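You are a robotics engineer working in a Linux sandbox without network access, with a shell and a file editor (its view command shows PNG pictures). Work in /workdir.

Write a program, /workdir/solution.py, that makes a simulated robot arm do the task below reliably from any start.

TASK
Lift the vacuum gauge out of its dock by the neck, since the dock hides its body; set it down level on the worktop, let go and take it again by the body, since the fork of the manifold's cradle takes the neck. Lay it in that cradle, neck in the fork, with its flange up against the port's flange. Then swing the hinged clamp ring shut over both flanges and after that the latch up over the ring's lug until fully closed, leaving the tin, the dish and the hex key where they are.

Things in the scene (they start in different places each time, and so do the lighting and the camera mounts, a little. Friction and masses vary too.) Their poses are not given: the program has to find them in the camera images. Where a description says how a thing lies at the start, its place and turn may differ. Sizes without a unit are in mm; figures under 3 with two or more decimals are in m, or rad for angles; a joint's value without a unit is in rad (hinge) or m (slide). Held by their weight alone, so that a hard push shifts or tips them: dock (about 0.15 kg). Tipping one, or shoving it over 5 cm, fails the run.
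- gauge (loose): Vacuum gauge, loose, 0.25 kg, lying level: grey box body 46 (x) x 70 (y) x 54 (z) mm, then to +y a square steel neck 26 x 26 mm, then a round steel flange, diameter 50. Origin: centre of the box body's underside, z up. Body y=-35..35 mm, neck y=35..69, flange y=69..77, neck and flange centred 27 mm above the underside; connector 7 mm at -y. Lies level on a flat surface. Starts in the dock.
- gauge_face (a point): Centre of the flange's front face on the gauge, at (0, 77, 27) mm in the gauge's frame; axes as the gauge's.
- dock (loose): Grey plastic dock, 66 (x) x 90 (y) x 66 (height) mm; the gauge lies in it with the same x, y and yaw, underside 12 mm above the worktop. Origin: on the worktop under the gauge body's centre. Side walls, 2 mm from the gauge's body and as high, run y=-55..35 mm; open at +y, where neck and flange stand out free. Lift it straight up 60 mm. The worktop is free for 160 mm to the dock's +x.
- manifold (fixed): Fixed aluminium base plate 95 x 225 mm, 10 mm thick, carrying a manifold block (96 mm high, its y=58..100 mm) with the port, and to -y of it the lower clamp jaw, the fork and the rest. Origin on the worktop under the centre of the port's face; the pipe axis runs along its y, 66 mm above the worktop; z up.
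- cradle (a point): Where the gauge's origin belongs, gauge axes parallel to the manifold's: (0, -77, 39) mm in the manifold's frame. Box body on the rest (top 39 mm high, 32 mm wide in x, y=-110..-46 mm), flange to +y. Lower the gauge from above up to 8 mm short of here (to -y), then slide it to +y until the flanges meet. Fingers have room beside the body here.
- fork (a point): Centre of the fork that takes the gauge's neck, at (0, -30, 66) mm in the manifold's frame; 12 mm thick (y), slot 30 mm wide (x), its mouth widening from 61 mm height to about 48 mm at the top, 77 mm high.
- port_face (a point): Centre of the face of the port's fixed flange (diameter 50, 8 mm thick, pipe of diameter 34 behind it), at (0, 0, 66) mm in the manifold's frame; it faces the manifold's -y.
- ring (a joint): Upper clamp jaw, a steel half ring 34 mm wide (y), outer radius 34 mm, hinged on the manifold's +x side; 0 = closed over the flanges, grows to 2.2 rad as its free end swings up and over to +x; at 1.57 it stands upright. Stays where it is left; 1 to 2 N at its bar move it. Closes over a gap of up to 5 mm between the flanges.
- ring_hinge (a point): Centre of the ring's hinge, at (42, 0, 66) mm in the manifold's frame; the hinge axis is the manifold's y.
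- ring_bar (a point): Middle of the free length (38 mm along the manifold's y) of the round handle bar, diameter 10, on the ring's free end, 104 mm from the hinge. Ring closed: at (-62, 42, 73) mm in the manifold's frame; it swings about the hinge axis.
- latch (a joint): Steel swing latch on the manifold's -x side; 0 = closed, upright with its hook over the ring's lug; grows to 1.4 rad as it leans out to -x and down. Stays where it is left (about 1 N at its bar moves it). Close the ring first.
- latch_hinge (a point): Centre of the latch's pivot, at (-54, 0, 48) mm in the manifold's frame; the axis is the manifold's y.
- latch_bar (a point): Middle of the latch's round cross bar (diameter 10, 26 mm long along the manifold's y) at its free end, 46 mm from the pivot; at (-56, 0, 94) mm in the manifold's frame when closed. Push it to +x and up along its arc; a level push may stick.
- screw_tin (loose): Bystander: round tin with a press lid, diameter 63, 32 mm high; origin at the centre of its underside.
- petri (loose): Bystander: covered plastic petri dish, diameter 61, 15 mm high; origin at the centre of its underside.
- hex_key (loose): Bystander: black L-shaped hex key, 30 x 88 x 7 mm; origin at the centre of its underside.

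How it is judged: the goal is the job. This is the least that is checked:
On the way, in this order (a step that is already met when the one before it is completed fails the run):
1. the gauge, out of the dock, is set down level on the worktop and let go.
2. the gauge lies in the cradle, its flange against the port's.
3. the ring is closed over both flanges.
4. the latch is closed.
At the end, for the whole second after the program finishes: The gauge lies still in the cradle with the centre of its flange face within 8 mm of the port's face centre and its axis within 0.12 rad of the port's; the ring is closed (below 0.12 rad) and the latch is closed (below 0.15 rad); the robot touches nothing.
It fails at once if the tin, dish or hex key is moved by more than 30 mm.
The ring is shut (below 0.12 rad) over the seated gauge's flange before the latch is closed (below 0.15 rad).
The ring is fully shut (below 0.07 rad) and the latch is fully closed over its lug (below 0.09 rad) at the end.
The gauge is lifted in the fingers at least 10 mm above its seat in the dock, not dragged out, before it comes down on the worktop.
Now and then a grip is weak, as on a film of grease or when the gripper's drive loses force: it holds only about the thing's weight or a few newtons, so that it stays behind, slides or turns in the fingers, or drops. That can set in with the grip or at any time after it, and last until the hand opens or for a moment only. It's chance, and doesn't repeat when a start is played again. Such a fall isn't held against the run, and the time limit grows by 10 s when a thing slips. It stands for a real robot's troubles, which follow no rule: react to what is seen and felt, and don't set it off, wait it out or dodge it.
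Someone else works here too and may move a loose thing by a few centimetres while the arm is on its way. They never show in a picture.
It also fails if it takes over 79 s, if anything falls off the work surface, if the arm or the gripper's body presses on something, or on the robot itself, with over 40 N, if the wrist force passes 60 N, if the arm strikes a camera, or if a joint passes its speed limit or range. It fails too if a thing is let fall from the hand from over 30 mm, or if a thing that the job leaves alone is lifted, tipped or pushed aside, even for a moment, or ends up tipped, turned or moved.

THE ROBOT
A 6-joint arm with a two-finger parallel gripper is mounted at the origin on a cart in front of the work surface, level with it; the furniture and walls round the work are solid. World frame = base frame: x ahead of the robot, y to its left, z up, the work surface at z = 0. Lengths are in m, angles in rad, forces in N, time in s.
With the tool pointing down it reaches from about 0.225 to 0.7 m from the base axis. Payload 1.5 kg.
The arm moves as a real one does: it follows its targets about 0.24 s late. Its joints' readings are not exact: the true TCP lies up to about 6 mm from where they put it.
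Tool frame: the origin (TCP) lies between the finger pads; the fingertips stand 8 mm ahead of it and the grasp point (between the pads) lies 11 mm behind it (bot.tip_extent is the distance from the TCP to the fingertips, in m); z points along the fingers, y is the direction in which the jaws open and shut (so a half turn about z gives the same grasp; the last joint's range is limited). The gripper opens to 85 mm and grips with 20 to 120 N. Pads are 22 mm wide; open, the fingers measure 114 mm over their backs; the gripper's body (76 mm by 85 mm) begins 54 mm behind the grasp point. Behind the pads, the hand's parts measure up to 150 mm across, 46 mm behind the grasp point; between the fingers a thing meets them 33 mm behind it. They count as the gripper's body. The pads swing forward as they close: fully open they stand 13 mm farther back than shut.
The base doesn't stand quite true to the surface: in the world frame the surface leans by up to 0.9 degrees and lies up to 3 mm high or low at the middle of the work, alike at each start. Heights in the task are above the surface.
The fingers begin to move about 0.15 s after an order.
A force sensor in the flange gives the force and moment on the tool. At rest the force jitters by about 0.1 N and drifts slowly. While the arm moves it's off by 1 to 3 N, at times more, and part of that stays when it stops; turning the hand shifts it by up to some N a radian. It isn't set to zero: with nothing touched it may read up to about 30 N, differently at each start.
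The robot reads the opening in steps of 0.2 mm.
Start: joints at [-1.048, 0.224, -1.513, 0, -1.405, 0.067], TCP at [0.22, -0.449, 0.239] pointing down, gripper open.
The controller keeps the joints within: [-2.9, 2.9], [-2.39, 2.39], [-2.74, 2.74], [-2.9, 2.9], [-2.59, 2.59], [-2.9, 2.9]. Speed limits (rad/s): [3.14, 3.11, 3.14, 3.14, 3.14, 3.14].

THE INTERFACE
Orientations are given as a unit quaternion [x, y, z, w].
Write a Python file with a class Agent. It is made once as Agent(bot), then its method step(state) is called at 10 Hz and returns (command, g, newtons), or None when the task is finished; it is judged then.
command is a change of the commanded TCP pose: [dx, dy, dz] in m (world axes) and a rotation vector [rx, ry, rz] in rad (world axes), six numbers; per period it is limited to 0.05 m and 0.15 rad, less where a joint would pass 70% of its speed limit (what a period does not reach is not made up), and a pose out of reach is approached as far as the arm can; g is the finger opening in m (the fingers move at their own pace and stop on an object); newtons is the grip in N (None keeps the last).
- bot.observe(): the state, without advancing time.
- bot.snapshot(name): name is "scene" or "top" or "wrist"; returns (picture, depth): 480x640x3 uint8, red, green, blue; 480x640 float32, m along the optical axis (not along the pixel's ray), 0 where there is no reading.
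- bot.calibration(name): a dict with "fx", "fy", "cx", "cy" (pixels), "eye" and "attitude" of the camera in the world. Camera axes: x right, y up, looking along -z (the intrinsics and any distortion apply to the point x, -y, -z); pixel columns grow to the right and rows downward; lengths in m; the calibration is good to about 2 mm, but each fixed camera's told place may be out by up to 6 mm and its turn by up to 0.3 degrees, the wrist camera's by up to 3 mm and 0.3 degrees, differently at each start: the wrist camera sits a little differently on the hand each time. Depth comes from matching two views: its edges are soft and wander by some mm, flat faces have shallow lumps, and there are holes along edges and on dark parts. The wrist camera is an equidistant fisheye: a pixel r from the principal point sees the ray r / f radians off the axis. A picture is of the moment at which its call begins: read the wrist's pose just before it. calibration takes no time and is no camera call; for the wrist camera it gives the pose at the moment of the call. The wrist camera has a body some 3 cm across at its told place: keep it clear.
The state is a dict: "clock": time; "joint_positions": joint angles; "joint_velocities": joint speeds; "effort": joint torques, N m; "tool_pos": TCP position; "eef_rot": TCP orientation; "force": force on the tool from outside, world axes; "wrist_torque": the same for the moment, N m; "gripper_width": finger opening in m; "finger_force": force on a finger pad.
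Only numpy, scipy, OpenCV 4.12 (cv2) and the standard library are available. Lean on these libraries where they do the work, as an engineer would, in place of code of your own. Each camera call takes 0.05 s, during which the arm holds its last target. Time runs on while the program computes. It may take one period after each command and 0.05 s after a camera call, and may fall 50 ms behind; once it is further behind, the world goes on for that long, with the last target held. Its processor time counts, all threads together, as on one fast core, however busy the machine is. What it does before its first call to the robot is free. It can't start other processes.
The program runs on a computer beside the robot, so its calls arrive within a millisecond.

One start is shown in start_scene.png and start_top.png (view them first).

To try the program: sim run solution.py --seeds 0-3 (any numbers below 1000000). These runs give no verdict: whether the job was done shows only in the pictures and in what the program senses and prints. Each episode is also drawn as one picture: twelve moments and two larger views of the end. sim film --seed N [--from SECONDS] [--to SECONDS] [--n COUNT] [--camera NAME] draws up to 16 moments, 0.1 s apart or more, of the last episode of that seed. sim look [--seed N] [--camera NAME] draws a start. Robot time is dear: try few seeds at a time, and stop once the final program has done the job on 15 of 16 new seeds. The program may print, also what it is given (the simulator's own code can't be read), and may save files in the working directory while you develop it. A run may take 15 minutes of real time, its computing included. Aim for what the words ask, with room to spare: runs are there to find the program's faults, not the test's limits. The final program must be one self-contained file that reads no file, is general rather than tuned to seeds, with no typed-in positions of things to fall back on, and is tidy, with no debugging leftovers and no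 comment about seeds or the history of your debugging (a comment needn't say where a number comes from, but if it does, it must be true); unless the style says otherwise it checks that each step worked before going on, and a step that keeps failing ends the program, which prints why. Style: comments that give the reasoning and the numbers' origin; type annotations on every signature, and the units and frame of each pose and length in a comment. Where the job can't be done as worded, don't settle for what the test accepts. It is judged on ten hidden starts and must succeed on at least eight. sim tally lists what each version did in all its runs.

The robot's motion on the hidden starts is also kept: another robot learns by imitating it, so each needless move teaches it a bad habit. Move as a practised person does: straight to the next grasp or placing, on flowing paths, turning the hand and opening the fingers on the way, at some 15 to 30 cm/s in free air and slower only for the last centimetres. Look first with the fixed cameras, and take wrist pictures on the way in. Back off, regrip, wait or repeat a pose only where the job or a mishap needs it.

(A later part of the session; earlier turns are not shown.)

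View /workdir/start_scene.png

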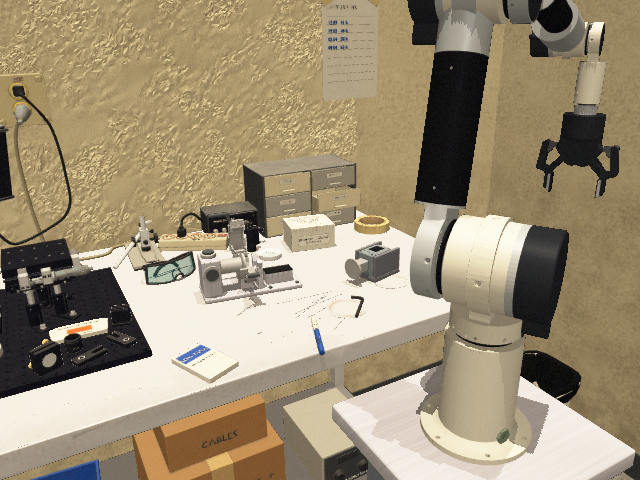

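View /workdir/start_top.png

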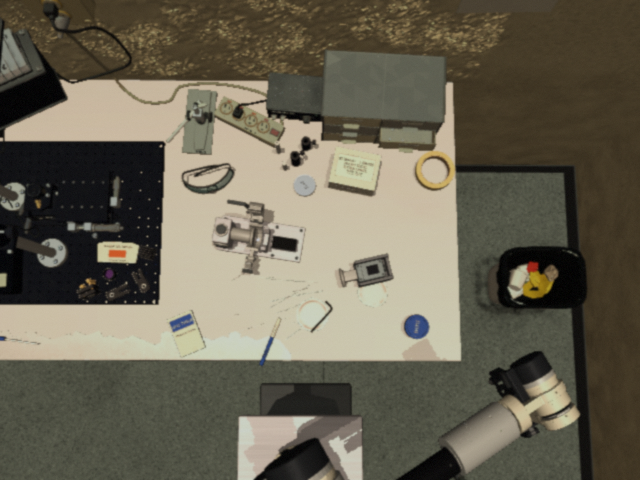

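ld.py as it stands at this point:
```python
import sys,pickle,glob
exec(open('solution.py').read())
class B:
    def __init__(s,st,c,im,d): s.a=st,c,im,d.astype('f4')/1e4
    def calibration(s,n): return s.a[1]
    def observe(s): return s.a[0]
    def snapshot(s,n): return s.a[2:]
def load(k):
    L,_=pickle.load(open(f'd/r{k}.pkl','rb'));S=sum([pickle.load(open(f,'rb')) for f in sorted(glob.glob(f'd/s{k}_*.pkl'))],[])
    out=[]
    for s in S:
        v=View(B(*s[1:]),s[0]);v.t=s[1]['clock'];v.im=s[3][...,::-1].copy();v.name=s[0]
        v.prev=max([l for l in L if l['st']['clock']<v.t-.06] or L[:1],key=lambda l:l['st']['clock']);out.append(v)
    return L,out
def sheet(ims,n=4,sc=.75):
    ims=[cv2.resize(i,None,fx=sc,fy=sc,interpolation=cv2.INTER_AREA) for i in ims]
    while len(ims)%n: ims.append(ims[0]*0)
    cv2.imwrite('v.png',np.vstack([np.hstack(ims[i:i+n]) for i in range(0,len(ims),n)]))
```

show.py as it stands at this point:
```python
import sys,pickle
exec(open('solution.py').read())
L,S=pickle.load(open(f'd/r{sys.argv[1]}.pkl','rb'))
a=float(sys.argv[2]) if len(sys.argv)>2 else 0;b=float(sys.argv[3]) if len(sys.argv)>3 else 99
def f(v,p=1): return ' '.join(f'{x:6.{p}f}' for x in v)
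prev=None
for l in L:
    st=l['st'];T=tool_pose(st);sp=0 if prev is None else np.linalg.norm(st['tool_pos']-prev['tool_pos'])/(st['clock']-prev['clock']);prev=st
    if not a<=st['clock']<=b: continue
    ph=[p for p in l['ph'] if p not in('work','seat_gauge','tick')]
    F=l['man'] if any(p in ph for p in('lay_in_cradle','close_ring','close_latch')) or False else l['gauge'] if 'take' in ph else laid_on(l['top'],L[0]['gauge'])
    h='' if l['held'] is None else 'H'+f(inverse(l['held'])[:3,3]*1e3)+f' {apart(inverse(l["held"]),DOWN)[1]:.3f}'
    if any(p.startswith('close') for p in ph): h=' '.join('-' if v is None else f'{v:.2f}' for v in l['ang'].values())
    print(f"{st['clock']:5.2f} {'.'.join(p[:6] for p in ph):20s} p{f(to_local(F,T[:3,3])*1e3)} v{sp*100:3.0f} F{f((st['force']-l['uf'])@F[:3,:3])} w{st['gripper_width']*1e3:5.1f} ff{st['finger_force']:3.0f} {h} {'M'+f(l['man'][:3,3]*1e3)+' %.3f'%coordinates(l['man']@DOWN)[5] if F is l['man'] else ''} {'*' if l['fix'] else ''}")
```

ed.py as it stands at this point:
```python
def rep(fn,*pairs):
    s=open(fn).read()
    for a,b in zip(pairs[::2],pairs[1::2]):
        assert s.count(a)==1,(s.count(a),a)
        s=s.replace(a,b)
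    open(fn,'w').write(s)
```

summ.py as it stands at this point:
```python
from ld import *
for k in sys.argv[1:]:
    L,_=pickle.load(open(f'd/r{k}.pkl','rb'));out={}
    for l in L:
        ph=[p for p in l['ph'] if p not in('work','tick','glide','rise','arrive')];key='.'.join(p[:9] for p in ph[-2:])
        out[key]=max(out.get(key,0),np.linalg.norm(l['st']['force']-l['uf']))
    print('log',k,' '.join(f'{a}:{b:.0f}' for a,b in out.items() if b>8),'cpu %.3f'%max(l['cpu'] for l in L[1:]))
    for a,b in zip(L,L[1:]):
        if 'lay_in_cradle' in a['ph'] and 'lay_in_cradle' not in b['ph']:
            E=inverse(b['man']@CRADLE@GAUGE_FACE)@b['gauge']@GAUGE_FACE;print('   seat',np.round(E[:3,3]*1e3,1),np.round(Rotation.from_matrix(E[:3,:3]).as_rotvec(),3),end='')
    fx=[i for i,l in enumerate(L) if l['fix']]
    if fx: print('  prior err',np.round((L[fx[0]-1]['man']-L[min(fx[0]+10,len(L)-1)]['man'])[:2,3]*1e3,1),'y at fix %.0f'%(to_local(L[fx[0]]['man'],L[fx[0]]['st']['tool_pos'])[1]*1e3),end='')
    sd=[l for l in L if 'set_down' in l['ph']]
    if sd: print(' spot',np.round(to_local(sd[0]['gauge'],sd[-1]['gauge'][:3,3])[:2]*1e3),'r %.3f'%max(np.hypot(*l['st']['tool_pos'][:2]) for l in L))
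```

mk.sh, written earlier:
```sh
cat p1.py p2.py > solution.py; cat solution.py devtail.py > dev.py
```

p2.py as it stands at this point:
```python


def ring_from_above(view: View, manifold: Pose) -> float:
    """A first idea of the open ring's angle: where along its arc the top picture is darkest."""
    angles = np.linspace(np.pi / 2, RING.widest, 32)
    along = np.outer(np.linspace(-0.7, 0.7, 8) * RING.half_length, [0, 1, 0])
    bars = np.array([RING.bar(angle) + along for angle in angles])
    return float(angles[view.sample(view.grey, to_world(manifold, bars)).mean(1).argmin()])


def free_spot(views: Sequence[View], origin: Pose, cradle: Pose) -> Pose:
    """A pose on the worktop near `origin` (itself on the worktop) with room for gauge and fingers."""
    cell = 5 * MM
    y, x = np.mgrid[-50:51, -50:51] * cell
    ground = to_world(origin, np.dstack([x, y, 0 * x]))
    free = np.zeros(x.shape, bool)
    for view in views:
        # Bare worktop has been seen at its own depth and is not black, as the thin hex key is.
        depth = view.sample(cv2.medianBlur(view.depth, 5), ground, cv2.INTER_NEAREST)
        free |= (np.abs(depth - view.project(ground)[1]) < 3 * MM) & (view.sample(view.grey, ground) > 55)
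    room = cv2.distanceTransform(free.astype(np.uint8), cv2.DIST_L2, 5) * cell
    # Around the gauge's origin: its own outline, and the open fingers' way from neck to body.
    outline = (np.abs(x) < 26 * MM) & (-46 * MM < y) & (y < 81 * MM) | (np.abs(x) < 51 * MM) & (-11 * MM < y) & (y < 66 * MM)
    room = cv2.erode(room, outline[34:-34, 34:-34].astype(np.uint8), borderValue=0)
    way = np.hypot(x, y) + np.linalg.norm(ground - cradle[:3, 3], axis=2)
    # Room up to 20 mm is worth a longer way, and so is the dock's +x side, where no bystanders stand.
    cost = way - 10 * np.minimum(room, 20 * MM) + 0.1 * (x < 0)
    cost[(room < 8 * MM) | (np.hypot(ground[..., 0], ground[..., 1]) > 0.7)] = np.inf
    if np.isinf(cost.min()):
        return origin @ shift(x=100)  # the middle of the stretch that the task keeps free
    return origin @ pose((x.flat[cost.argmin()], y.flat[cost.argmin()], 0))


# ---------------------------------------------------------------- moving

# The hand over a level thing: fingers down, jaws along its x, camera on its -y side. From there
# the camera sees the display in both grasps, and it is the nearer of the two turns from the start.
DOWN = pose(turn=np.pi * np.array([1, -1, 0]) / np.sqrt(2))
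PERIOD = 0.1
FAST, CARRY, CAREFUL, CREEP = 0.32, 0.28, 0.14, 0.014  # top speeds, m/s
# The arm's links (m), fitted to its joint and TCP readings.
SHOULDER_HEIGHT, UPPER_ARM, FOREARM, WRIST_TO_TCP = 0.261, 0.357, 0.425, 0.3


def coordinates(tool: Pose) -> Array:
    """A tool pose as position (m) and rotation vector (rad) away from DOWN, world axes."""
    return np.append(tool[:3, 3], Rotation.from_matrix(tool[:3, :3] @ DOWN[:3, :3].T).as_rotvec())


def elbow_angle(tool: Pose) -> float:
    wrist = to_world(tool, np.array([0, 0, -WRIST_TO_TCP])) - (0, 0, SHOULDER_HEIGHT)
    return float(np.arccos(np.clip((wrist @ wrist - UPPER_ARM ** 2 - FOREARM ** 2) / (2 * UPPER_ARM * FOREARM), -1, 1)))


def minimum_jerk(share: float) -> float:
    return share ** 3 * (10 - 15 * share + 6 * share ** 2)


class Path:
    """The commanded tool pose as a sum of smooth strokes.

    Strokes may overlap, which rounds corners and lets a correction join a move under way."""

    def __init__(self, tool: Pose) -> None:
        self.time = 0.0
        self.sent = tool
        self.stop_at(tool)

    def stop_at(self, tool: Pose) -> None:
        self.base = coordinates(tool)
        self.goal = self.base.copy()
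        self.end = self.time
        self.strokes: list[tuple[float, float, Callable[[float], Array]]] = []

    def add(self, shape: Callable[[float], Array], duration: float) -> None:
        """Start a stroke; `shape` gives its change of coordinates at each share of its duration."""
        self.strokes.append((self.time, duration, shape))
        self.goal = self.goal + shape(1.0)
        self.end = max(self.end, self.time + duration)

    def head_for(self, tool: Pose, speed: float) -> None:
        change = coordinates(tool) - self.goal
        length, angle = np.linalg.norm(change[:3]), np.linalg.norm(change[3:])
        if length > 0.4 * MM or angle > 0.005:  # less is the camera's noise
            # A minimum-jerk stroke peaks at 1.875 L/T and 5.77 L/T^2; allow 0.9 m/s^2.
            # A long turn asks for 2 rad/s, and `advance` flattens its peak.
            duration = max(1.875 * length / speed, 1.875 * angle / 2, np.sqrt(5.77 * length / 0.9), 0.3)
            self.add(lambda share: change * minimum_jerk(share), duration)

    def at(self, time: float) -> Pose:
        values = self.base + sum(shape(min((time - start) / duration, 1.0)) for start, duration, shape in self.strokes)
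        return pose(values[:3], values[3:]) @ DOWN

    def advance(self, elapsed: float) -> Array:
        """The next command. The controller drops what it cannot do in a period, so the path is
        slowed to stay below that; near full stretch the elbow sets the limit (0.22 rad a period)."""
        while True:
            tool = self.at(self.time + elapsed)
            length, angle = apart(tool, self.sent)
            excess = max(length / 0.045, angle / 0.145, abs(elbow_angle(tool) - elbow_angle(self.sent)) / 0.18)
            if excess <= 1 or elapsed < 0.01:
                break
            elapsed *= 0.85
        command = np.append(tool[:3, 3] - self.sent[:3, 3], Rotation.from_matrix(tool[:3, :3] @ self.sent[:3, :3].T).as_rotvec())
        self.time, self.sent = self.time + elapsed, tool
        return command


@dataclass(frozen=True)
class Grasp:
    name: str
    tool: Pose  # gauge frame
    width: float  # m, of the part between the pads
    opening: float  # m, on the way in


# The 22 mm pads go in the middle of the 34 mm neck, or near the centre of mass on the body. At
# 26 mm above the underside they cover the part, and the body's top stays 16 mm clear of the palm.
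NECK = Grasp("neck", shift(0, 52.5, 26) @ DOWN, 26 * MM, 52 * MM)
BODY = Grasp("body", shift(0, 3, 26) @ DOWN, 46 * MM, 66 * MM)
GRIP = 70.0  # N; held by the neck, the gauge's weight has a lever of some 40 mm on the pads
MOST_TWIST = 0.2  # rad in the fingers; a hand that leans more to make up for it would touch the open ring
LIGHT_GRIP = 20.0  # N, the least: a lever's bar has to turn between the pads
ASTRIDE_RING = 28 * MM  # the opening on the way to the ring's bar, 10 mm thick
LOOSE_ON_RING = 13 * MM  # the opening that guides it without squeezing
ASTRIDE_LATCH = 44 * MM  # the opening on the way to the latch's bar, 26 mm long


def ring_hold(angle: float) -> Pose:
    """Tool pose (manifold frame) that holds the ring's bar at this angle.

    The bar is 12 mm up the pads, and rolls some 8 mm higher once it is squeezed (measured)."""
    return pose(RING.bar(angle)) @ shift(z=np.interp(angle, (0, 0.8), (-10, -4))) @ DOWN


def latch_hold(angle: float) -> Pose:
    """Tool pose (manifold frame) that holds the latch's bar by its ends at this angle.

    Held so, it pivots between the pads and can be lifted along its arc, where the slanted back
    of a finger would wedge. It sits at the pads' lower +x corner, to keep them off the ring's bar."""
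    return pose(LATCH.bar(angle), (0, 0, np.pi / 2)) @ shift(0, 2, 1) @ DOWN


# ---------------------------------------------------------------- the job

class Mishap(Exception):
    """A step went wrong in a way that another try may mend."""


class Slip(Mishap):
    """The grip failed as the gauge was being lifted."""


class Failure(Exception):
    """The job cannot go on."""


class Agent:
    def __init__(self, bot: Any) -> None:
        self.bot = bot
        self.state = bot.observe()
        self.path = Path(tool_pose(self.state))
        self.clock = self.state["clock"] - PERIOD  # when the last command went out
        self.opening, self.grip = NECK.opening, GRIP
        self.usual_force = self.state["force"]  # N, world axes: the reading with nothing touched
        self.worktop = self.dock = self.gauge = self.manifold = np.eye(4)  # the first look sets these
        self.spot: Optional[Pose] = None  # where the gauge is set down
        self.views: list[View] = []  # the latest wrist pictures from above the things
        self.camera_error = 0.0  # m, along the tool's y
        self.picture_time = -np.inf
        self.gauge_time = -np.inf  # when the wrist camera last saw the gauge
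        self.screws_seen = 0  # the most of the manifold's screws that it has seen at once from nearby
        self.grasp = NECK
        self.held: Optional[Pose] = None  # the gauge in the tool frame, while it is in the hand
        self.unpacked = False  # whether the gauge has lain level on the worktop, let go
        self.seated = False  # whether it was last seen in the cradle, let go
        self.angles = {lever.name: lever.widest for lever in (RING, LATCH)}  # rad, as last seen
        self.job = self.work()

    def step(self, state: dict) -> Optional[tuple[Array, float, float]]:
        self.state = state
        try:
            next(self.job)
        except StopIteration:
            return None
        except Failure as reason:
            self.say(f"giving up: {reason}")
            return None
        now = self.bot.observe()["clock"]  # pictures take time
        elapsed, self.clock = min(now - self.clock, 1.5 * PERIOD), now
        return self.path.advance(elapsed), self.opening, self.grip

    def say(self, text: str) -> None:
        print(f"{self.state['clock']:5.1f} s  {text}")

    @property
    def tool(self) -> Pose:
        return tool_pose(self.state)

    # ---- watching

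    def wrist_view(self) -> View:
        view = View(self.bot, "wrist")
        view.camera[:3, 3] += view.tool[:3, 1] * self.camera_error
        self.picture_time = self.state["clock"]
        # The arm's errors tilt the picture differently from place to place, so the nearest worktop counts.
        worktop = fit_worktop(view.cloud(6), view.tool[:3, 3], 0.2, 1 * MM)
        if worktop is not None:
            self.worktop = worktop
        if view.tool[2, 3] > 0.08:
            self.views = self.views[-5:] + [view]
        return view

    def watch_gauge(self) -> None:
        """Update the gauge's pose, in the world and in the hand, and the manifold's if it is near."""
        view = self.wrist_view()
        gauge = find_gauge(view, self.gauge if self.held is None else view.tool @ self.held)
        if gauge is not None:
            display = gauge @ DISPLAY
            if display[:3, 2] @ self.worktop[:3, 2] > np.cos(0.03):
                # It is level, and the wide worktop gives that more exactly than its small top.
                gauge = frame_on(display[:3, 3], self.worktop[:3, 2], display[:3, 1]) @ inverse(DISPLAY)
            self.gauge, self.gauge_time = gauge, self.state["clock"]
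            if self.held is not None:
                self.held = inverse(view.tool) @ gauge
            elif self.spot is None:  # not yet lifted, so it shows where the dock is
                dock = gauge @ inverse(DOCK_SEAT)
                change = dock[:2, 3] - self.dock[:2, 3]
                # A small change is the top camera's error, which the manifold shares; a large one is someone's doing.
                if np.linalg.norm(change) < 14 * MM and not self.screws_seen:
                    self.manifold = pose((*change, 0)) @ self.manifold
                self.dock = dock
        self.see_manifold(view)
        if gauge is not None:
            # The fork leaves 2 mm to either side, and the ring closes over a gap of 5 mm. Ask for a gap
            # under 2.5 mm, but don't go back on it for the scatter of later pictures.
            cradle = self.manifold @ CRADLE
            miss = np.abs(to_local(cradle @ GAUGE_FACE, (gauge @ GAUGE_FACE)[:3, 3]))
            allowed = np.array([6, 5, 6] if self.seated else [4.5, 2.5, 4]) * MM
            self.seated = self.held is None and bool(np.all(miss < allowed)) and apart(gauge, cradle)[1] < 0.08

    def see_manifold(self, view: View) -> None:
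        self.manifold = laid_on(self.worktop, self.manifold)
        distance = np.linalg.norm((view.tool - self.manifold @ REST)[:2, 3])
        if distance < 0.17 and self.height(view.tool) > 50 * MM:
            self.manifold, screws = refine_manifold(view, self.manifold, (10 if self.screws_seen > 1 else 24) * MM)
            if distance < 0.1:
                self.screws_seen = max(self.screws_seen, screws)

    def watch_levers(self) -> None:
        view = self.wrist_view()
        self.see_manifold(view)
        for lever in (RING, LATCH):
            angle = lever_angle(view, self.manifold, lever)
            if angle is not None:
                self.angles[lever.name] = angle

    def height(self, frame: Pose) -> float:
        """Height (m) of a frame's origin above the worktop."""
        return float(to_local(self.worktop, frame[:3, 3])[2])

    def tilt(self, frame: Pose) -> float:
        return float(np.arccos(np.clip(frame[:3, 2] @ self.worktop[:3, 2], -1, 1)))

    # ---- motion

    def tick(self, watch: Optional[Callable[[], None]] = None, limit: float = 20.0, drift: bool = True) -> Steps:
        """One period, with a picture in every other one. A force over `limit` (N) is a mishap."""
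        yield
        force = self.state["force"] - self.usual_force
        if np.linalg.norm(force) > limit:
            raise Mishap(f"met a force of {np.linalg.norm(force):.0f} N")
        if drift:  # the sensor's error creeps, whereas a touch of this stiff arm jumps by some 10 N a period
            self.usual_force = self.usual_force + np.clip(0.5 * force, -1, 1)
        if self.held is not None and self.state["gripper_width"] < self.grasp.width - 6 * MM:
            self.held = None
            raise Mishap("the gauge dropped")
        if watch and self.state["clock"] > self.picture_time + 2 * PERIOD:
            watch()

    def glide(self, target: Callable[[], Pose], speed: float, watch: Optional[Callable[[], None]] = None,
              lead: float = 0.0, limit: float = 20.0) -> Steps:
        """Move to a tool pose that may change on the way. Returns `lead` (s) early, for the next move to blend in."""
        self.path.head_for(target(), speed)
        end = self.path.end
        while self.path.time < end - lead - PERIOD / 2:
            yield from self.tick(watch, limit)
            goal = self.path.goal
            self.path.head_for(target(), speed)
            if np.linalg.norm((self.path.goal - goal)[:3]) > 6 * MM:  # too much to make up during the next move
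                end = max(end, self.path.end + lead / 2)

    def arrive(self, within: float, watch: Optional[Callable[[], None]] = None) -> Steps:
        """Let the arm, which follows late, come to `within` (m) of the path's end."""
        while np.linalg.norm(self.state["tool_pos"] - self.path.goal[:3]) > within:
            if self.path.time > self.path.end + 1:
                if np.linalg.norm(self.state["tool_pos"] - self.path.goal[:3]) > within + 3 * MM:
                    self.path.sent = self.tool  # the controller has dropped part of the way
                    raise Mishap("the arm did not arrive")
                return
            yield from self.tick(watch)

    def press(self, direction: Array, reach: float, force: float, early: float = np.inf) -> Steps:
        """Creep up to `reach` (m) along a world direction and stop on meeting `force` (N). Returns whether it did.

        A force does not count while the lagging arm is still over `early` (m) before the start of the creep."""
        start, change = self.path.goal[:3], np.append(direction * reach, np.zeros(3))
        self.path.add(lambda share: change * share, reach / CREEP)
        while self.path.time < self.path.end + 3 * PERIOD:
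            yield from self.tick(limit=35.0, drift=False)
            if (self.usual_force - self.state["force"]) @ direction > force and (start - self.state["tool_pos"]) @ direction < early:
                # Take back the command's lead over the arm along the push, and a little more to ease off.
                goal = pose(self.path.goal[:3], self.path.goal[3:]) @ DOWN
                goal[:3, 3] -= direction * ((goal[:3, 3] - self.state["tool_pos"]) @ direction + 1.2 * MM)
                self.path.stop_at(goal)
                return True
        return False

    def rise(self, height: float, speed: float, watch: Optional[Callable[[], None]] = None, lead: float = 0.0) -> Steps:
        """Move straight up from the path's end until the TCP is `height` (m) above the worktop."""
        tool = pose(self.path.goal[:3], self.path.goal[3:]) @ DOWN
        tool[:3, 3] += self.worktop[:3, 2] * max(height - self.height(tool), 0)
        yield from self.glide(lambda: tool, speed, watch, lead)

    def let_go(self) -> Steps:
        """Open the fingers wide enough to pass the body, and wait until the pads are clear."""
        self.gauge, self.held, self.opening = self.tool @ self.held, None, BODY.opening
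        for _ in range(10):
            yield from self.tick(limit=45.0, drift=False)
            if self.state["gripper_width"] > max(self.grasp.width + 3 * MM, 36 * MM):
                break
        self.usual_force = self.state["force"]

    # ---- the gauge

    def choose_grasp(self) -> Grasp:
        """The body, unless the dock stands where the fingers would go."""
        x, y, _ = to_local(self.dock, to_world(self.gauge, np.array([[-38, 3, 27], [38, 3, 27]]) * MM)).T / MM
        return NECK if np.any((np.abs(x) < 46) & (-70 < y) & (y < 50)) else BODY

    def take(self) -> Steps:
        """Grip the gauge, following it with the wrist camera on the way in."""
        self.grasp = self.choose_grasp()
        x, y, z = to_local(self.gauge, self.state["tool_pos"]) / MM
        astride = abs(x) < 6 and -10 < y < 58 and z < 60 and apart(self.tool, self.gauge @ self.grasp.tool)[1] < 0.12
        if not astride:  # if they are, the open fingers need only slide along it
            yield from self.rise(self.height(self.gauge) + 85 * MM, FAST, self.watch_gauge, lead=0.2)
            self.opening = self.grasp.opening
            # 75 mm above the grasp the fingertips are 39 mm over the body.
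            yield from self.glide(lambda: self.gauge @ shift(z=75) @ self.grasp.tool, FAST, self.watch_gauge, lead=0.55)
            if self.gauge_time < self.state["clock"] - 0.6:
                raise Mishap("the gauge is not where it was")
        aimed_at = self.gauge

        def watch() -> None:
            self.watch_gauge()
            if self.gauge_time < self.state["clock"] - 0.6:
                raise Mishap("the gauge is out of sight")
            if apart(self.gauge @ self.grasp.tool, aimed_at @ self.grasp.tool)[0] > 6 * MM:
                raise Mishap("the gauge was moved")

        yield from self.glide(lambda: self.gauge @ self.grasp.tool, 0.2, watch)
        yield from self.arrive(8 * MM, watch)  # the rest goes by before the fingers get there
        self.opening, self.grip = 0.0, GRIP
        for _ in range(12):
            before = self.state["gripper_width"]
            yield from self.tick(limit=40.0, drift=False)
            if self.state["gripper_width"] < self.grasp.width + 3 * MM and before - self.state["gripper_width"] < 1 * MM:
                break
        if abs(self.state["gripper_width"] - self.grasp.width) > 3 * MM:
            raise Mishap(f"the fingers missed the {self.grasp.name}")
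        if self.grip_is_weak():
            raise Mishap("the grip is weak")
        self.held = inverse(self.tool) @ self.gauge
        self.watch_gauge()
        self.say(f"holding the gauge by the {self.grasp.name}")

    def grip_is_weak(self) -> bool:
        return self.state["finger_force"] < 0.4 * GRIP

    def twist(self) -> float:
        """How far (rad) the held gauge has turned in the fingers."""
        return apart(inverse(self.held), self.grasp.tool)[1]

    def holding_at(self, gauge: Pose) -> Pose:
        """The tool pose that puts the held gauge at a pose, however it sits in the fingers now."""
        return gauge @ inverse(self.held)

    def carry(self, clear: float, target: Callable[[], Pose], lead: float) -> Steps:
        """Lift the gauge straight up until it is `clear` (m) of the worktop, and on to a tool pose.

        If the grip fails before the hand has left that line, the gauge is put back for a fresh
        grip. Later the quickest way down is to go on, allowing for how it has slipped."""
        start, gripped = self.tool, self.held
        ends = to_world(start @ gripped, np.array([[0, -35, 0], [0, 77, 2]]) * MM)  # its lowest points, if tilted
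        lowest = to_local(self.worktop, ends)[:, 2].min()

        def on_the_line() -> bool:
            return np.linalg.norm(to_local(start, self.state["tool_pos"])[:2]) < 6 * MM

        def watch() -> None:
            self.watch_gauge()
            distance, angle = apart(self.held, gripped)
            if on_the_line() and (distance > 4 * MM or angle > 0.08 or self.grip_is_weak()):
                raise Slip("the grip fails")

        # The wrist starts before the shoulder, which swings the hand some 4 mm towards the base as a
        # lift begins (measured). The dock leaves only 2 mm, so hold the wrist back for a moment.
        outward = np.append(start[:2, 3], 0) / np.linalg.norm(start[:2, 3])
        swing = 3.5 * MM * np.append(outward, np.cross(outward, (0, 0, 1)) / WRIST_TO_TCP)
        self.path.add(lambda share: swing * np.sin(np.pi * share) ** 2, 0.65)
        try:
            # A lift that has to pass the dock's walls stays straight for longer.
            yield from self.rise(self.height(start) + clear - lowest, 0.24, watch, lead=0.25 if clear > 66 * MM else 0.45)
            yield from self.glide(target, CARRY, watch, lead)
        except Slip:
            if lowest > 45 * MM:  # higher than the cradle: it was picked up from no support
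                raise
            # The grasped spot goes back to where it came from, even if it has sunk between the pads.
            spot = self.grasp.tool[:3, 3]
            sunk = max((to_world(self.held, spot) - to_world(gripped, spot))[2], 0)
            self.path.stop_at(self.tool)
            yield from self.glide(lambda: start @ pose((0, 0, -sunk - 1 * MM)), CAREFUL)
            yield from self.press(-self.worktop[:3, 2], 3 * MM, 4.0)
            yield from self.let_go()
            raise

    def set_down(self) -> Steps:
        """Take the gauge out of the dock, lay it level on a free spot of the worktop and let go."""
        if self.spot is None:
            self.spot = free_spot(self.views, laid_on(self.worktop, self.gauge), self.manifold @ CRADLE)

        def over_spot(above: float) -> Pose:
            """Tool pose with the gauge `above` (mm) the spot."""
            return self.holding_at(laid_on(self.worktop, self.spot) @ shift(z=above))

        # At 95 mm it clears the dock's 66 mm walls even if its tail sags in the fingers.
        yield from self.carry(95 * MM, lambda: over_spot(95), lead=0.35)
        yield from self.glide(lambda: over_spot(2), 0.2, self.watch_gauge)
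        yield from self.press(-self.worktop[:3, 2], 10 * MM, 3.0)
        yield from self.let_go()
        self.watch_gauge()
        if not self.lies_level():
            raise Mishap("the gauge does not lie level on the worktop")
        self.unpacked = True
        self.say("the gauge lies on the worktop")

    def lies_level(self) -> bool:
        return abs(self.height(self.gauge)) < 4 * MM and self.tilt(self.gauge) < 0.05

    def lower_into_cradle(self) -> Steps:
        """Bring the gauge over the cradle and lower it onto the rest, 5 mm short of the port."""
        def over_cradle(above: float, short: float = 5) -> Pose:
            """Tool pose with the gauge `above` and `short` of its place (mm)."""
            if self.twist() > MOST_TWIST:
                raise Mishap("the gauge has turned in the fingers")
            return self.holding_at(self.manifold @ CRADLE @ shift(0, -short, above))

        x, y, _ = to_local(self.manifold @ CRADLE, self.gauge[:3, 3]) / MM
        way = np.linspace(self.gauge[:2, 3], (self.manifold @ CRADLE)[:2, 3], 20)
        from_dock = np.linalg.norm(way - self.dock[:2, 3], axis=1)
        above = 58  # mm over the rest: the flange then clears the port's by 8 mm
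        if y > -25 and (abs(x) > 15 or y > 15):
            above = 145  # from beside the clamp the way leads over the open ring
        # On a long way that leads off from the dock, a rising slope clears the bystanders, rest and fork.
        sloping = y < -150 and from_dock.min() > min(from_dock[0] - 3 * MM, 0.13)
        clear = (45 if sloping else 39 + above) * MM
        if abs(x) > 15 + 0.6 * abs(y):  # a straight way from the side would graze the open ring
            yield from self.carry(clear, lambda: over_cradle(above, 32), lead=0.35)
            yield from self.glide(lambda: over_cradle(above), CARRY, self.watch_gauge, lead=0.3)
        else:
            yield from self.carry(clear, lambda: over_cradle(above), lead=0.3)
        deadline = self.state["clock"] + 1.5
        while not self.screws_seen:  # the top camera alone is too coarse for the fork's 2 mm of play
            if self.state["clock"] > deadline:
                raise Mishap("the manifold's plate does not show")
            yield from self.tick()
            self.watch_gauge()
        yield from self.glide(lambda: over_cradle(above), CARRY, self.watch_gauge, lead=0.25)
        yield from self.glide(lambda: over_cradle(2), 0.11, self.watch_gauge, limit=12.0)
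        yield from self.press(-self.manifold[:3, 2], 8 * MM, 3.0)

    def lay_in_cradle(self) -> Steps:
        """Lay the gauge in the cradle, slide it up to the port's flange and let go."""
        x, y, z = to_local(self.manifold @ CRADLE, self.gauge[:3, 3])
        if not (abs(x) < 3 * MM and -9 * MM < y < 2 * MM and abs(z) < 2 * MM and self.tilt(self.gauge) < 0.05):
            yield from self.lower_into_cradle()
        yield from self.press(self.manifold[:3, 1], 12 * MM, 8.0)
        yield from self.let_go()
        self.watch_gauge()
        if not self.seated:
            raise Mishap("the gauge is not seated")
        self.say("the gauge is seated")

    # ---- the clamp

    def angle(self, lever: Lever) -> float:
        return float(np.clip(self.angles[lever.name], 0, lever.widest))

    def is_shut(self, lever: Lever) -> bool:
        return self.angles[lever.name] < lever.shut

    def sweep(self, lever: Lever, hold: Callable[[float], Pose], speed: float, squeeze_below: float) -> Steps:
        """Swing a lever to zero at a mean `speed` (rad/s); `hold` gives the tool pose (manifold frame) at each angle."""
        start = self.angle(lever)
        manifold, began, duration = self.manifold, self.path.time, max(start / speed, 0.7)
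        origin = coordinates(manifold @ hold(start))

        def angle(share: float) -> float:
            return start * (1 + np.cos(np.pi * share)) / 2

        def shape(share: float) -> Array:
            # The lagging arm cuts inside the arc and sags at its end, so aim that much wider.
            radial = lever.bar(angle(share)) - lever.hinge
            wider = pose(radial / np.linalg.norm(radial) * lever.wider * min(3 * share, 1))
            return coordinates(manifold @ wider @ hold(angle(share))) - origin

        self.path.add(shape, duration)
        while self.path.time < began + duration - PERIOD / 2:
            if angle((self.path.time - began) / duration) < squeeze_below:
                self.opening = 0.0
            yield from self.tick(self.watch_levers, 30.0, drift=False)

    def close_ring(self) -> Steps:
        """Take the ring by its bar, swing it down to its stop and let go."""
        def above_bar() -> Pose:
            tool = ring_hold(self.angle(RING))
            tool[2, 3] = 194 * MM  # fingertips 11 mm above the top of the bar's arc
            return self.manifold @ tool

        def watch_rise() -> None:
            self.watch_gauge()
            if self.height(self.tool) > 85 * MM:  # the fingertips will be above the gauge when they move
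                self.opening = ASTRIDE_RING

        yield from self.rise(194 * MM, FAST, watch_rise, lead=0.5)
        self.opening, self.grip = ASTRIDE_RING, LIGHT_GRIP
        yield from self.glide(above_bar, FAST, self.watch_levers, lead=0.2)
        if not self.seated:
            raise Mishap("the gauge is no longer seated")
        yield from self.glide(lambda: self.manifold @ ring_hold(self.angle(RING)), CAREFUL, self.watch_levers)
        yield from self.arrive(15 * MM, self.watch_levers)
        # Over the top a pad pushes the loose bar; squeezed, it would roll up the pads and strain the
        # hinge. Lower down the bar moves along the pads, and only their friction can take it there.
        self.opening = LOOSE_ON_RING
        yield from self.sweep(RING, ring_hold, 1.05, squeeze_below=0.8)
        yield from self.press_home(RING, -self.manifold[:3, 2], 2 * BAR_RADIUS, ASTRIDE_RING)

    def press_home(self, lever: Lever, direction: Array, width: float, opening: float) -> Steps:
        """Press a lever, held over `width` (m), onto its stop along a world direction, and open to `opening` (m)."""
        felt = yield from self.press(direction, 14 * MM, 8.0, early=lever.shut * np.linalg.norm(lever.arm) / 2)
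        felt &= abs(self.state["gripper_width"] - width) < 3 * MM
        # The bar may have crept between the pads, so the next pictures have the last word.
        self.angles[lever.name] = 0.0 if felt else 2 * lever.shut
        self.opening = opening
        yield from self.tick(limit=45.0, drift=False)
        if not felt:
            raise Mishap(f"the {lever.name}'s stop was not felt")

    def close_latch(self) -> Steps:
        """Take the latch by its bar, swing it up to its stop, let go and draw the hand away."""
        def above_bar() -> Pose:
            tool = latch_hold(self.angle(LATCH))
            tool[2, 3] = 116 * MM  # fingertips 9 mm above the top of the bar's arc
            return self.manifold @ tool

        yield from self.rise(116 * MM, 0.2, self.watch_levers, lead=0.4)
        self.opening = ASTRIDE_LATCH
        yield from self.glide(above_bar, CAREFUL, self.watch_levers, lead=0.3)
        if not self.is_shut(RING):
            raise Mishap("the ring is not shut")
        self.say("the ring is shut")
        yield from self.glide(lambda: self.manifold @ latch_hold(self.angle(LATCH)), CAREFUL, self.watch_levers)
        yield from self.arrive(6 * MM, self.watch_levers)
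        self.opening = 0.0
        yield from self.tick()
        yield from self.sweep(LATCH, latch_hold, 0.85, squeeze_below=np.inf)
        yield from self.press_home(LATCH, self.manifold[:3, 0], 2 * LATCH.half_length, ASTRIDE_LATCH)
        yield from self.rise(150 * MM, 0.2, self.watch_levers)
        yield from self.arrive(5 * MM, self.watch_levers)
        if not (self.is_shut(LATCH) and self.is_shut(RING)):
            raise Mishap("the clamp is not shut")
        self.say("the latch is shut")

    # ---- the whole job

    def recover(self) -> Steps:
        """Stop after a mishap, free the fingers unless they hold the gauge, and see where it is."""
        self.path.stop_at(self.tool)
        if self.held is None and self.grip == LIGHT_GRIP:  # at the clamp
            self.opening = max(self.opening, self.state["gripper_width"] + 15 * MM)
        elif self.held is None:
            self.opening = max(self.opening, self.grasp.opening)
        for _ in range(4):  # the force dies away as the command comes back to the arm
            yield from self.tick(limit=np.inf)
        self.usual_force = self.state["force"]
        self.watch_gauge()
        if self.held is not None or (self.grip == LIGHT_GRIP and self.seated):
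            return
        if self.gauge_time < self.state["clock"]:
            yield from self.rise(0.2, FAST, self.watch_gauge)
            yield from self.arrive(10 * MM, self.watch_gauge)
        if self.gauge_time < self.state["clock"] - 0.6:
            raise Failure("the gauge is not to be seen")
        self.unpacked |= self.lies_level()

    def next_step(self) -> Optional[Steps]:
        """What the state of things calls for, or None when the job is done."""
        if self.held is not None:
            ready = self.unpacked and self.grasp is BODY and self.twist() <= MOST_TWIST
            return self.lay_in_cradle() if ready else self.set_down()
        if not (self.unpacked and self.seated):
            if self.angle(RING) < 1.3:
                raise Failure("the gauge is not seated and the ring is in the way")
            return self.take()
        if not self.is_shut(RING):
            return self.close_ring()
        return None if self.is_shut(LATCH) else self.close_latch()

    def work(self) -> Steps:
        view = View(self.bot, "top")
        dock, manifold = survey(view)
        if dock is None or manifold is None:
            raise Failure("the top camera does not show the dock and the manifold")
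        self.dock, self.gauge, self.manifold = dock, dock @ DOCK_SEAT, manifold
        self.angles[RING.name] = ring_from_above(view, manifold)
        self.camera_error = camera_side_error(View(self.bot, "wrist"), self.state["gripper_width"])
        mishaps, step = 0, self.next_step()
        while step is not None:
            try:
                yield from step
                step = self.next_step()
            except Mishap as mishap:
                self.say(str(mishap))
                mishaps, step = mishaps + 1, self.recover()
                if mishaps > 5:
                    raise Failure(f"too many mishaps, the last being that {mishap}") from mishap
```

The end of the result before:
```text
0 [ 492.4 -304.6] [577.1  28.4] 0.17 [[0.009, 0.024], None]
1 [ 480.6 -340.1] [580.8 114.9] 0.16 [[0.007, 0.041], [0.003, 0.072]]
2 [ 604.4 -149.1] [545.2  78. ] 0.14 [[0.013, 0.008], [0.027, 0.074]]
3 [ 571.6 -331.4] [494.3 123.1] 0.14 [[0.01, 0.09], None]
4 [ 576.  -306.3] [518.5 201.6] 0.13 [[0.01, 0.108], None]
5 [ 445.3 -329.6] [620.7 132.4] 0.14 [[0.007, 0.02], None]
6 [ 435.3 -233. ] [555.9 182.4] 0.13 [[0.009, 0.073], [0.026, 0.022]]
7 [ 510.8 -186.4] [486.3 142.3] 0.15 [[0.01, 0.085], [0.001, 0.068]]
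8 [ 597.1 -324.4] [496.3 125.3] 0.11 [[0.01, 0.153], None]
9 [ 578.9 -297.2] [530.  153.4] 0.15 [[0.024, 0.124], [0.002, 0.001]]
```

```bash
cd /workdir; cat > drop.sh <<'E'
# usage: drop.sh seed "python condition"
cat dev.py > devd.py; cat >> devd.py <<X

_B=Agent
class Agent(_B):
    _left=None
    def step(s,st):
        r=super().step(st)
        if r is None: return r
        ph=s._log[-1]['ph']; d=to_local(s.dock,st['tool_pos'])*1e3; m=to_local(s.manifold,st['tool_pos'])*1e3
        if s._left is None and s.held is not None and ($2): s._left=2; s._w=st['gripper_width']+.004; print('TEST DROP',st['clock'])
        if s._left: s._left-=1; return r[0],s._w,r[2]
        return r
X
sim run devd.py --seeds $1
E
sh drop.sh 6 "'set_down' in ph and d[0]>4" ; sh drop.sh 7 "'lower_into_cradle' in ph and m[1]>-150"; sh drop.sh 8 "'lower_into_cradle' in ph and m[1]>-260"
```

```text
seed 6: ran (7.62 s, 0.12 s of it while the program computed)
  peaks (forces smoothed over 0.04 s; joint_speed as a share of its limit): {'wrist_N': 12.67, 'joint_speed': 0.33}
  printed:
    log 16
      3.5 s  holding the gauge by the neck
    TEST DROP 4.375
      4.9 s  the gauge dropped
      6.2 s  giving up: the gauge is not to be seen
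    {'ring': 1.7331714682671813, 'latch': 1.4}
seed 6 drawn, picture: /workdir/pics/film_31_6.png
1 run
seed 7: ran (12.29 s, 0.14 s of it while the program computed)
  peaks (forces smoothed over 0.04 s; joint_speed as a share of its limit): {'wrist_N': 16.66, 'joint_speed': 0.28}
  printed:
    log 17
      3.7 s  holding the gauge by the neck
      6.4 s  the gauge lies on the worktop
      7.6 s  holding the gauge by the body
    TEST DROP 9.0417
      9.4 s  the gauge has turned in the fingers
      9.5 s  the gauge dropped
     10.8 s  giving up: the gauge is not to be seen
    {'ring': 1.6925776828991101, 'latch': 1.4}
seed 7 drawn, picture: /workdir/pics/film_32_7.png
1 run
seed 8: ran (12.39 s, 0.09 s of it while the program computed)
  peaks (forces smoothed over 0.04 s; joint_speed as a share of its limit): {'wrist_N': 18.9, 'joint_speed': 0.27}
  printed:
    log 18
      3.8 s  holding the gauge by the neck
      6.5 s  the gauge lies on the worktop
      7.7 s  holding the gauge by the body
    TEST DROP 9.1417
      9.5 s  the gauge has turned in the fingers
      9.6 s  the gauge dropped
     10.9 s  giving up: the gauge is not to be seen
    {'ring': 1.7331714682671813, 'latch': 1.4}
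seed 8 drawn, picture: /workdir/pics/film_33_8.png
1 run
```

```bash
cd /workdir; cat > t11.py <<'E'
from ld import *
ims=[]
for k in sys.argv[1:]:
    L,V=load(k);W=[v for v in V if v.name=='wrist'];ims+=[W[-8].im,W[-6].im,W[-1].im,cv2.resize(V[-3].im[150:330,220:460],(640,480))]
sheet(ims)
E
python3 t11.py 16 17 18; python3 show.py 18 8.8 10
```

View /workdir/v.png

```text
 8.89 lay_in.lower_.carry.glide p  68.9 -308.6   83.5 v 19 F   0.7    0.0   -0.3 w 45.1 ff 74 H  -0.2    2.8   26.9 0.002 M 502.5  129.0    1.7 -0.185 
 8.99 lay_in.lower_.carry.glide p  63.0 -287.7   87.4 v 22 F   0.3   -0.2    0.1 w 45.1 ff 74 H  -0.2    2.8   26.9 0.002 M 502.5  129.0    1.7 -0.185 
 9.14 lay_in.lower_.carry.glide p  53.5 -251.7   94.2 v 25 F  -0.1   -0.4    0.3 w 45.1 ff 74 H  -0.2    2.8   26.9 0.002 M 502.5  129.0    1.7 -0.185 
 9.24 lay_in.lower_.carry.glide p  47.4 -226.7   98.7 v 26 F  -0.6    0.6   -0.1 w 45.1 ff 74 H  -0.1    2.8   26.9 0.006 M 502.5  129.0    2.0 -0.185 
 9.39 lay_in.lower_.carry.glide p  35.8 -188.1  106.0 v 27 F   0.3    0.2    1.2 w 49.1 ff  0 H  -0.1    2.8   26.9 0.006 M 502.5  129.0    2.0 -0.185 
 9.49 recove               p -93.0  287.9  110.5 v 25 F  -0.8    1.0    0.5 w 49.1 ff  0 H  36.5   31.2   92.8 0.451  
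 9.64 recove               p -96.3  320.1  116.0 v 22 F  -0.3    0.9    0.5 w 35.8 ff  0   
 9.74 recove               p -96.4  319.4  116.7 v  1 F   0.4   -0.3    0.5 w 20.8 ff  0   
 9.84 recove               p -96.5  316.4  116.7 v  3 F   0.2    0.1    0.3 w 19.2 ff  0   
 9.94 recove               p -96.5  317.2  116.7 v  1 F   0.3   -0.5   -0.0 w 34.1 ff  0
```

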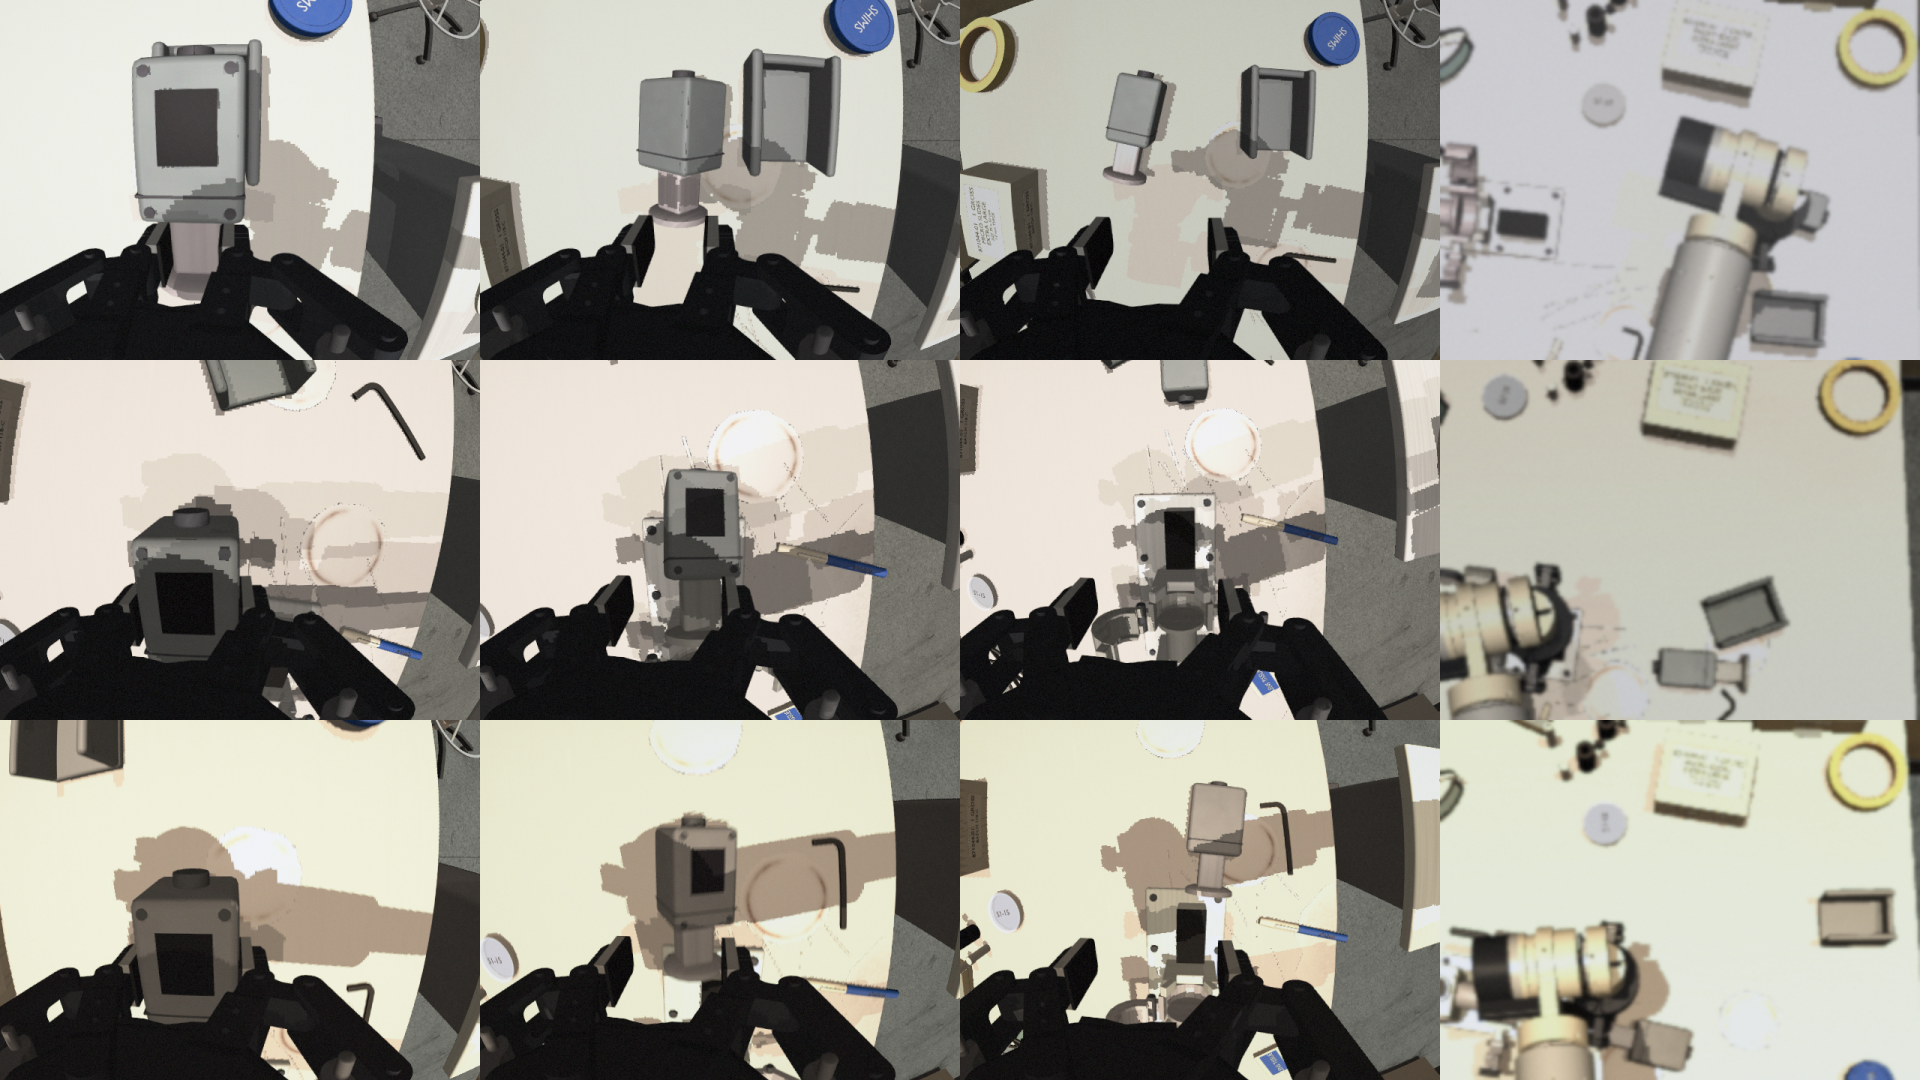

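```bash
cd /workdir; python3 - <<'E'
from ed import rep
rep('p2.py','''                self.held = inverse(view.tool) @ gauge
''','''                self.held = inverse(view.tool) @ gauge
                if apart(inverse(self.held), self.grasp.tool)[0] > 40 * MM:
                    self.held = None
                    raise Mishap("the gauge dropped")
''')
E
sh mk.sh; rm d/s[0-9]_* d/s1[0-5]_*; sim run dev.py --seeds 10-17 | grep -v "drawn\|holding\|lies on\|printed\|peaks"; python3 summ.py $(seq 19 26); sim tally | tail -2
```

```text
seed 10: ran (22.26 s, 0.16 s of it while the program computed)
    log 20
     11.5 s  the gauge is seated
     17.4 s  the ring is shut
     20.8 s  the latch is shut
    {'ring': -5.551115123125783e-17, 'latch': 0.00999999999999994}
seed 11: ran (26.92 s, 0.17 s of it while the program computed)
    log 19
      5.1 s  the grip fails
     11.8 s  the grip fails
     16.7 s  the gauge is seated
     22.3 s  the ring is shut
     25.4 s  the latch is shut
    {'ring': -5.551115123125783e-17, 'latch': -0.01000000000000005}
seed 12: ran (22.77 s, 0.12 s of it while the program computed)
    log 21
     12.5 s  the gauge is seated
     18.2 s  the ring is shut
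     21.3 s  the latch is shut
    {'ring': -5.551115123125783e-17, 'latch': -5.551115123125783e-17}
seed 13: ran (22.67 s, 0.12 s of it while the program computed)
    log 22
     12.0 s  the gauge is seated
     18.1 s  the ring is shut
     21.2 s  the latch is shut
    {'ring': -5.551115123125783e-17, 'latch': -5.551115123125783e-17}
seed 14: ran (23.29 s, 0.14 s of it while the program computed)
    log 23
     12.8 s  the gauge is seated
     18.6 s  the ring is shut
     21.8 s  the latch is shut
    {'ring': -5.551115123125783e-17, 'latch': -0.020000000000000046}
seed 15: ran (23.14 s, 0.09 s of it while the program computed)
    log 24
     12.3 s  the gauge is seated
     18.2 s  the ring is shut
     21.6 s  the latch is shut
    {'ring': -5.551115123125783e-17, 'latch': -5.551115123125783e-17}
seed 16: ran (22.07 s, 0.12 s of it while the program computed)
    log 25
     11.6 s  the gauge is seated
     17.2 s  the ring is shut
     20.6 s  the latch is shut
    {'ring': -5.551115123125783e-17, 'latch': -5.551115123125783e-17}
seed 17: ran (22.52 s, 0.12 s of it while the program computed)
    log 26
     11.9 s  the gauge is seated
     17.5 s  the ring is shut
     21.0 s  the latch is shut
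    {'ring': -5.551115123125783e-17, 'latch': -0.01000000000000005}
8 run
log 19 take:28 set_down.carry:13 carry.let_go:23 set_down.let_go:21 lay_in_cr.press:13 lay_in_cr.let_go:15 press_hom.press:15 close_rin.press_hom:11 close_lat:17 close_lat.sweep:10 close_lat.press_hom:15 cpu 0.044
   seat [ -20.3 -146.   -38.6] [-0.001 -0.003 -0.101]   seat [ 1.6 -0.7  0.3] [-0.    -0.    -0.006]  prior err [0.3 1.2] y at fix -119 spot [121. -90.] r 0.683
log 20 take:25 set_down.carry:14 set_down.let_go:26 lay_in_cr.press:19 lay_in_cr.let_go:15 close_rin.sweep:9 press_hom.press:14 close_rin.press_hom:17 close_lat:24 close_lat.sweep:13 close_lat.press_hom:14 cpu 0.045
   seat [ 0.9 -0.7  0.4] [-0.   -0.   -0.01]  prior err [-1.1 -0.4] y at fix -152 spot [125. -41.] r 0.616
log 21 take:24 set_down.carry:11 set_down.let_go:12 lay_in_cr.press:29 lay_in_cr.let_go:16 close_rin.sweep:8 press_hom.press:17 close_rin.press_hom:15 close_lat:21 close_lat.sweep:13 close_lat.press_hom:17 cpu 0.047
   seat [ 0.1 -0.7  0.2] [-0.    -0.    -0.007]  prior err [ 1.3 -2.4] y at fix -151 spot [120.  -5.] r 0.689
log 22 take:28 set_down.carry:13 set_down.let_go:17 lay_in_cr.press:14 lay_in_cr.let_go:15 press_hom.press:10 close_rin.press_hom:11 close_lat:18 close_lat.sweep:14 close_lat.press_hom:15 cpu 0.043
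   seat [ 0.  -0.6  0.1] [-0.     0.    -0.008]  prior err [ 1.3 -0.2] y at fix -116 spot [120.  -5.] r 0.709
log 23 take:23 set_down.carry:11 lay_in_cr.press:22 lay_in_cr.let_go:15 press_hom.press:16 close_rin.press_hom:14 close_lat:20 close_lat.sweep:11 close_lat.press_hom:15 cpu 0.038
   seat [ 1.1 -0.8  0.8] [-0.     0.    -0.007]  prior err [-1.7 -3.3] y at fix -119 spot [121.  -0.] r 0.683
log 24 take:27 set_down.carry:12 set_down.let_go:26 lay_in_cr.press:18 lay_in_cr.let_go:16 close_rin.sweep:8 press_hom.press:11 close_rin.press_hom:13 close_lat:18 close_lat.sweep:12 close_lat.press_hom:13 cpu 0.048
   seat [ 0.3 -0.5  0.4] [-0.    -0.    -0.004]  prior err [-0.9 -1.8] y at fix -88 spot [-100.   30.] r 0.679
log 25 take:24 set_down.carry:11 set_down.let_go:17 lay_in_cr.press:18 lay_in_cr.let_go:12 close_rin.sweep:8 press_hom.press:18 close_rin.press_hom:14 close_lat:21 close_lat.sweep:13 close_lat.press_hom:17 cpu 0.037
   seat [ 1.  -0.8  0.6] [ 0. -0. -0.]  prior err [-2.1 -1.1] y at fix -140 spot [121.  14.] r 0.697
log 26 take:30 set_down.carry:14 set_down.let_go:25 lay_in_cr.press:18 lay_in_cr.let_go:14 press_hom.press:12 close_rin.press_hom:15 close_lat:21 close_lat.sweep:14 close_lat.press_hom:17 cpu 0.043
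   seat [ 0.7 -0.7  0.4] [-0.     0.    -0.006]  prior err [ 3.5 -0.2] y at fix -118 spot [126. -20.] r 0.593
version 18, dev.py: 8 runs, on seeds 10-17; peak wrist force 23 N, highest fall 0 mm, largest shift of a thing to be left alone 2 mm
The program as it stands hasn't run.
```

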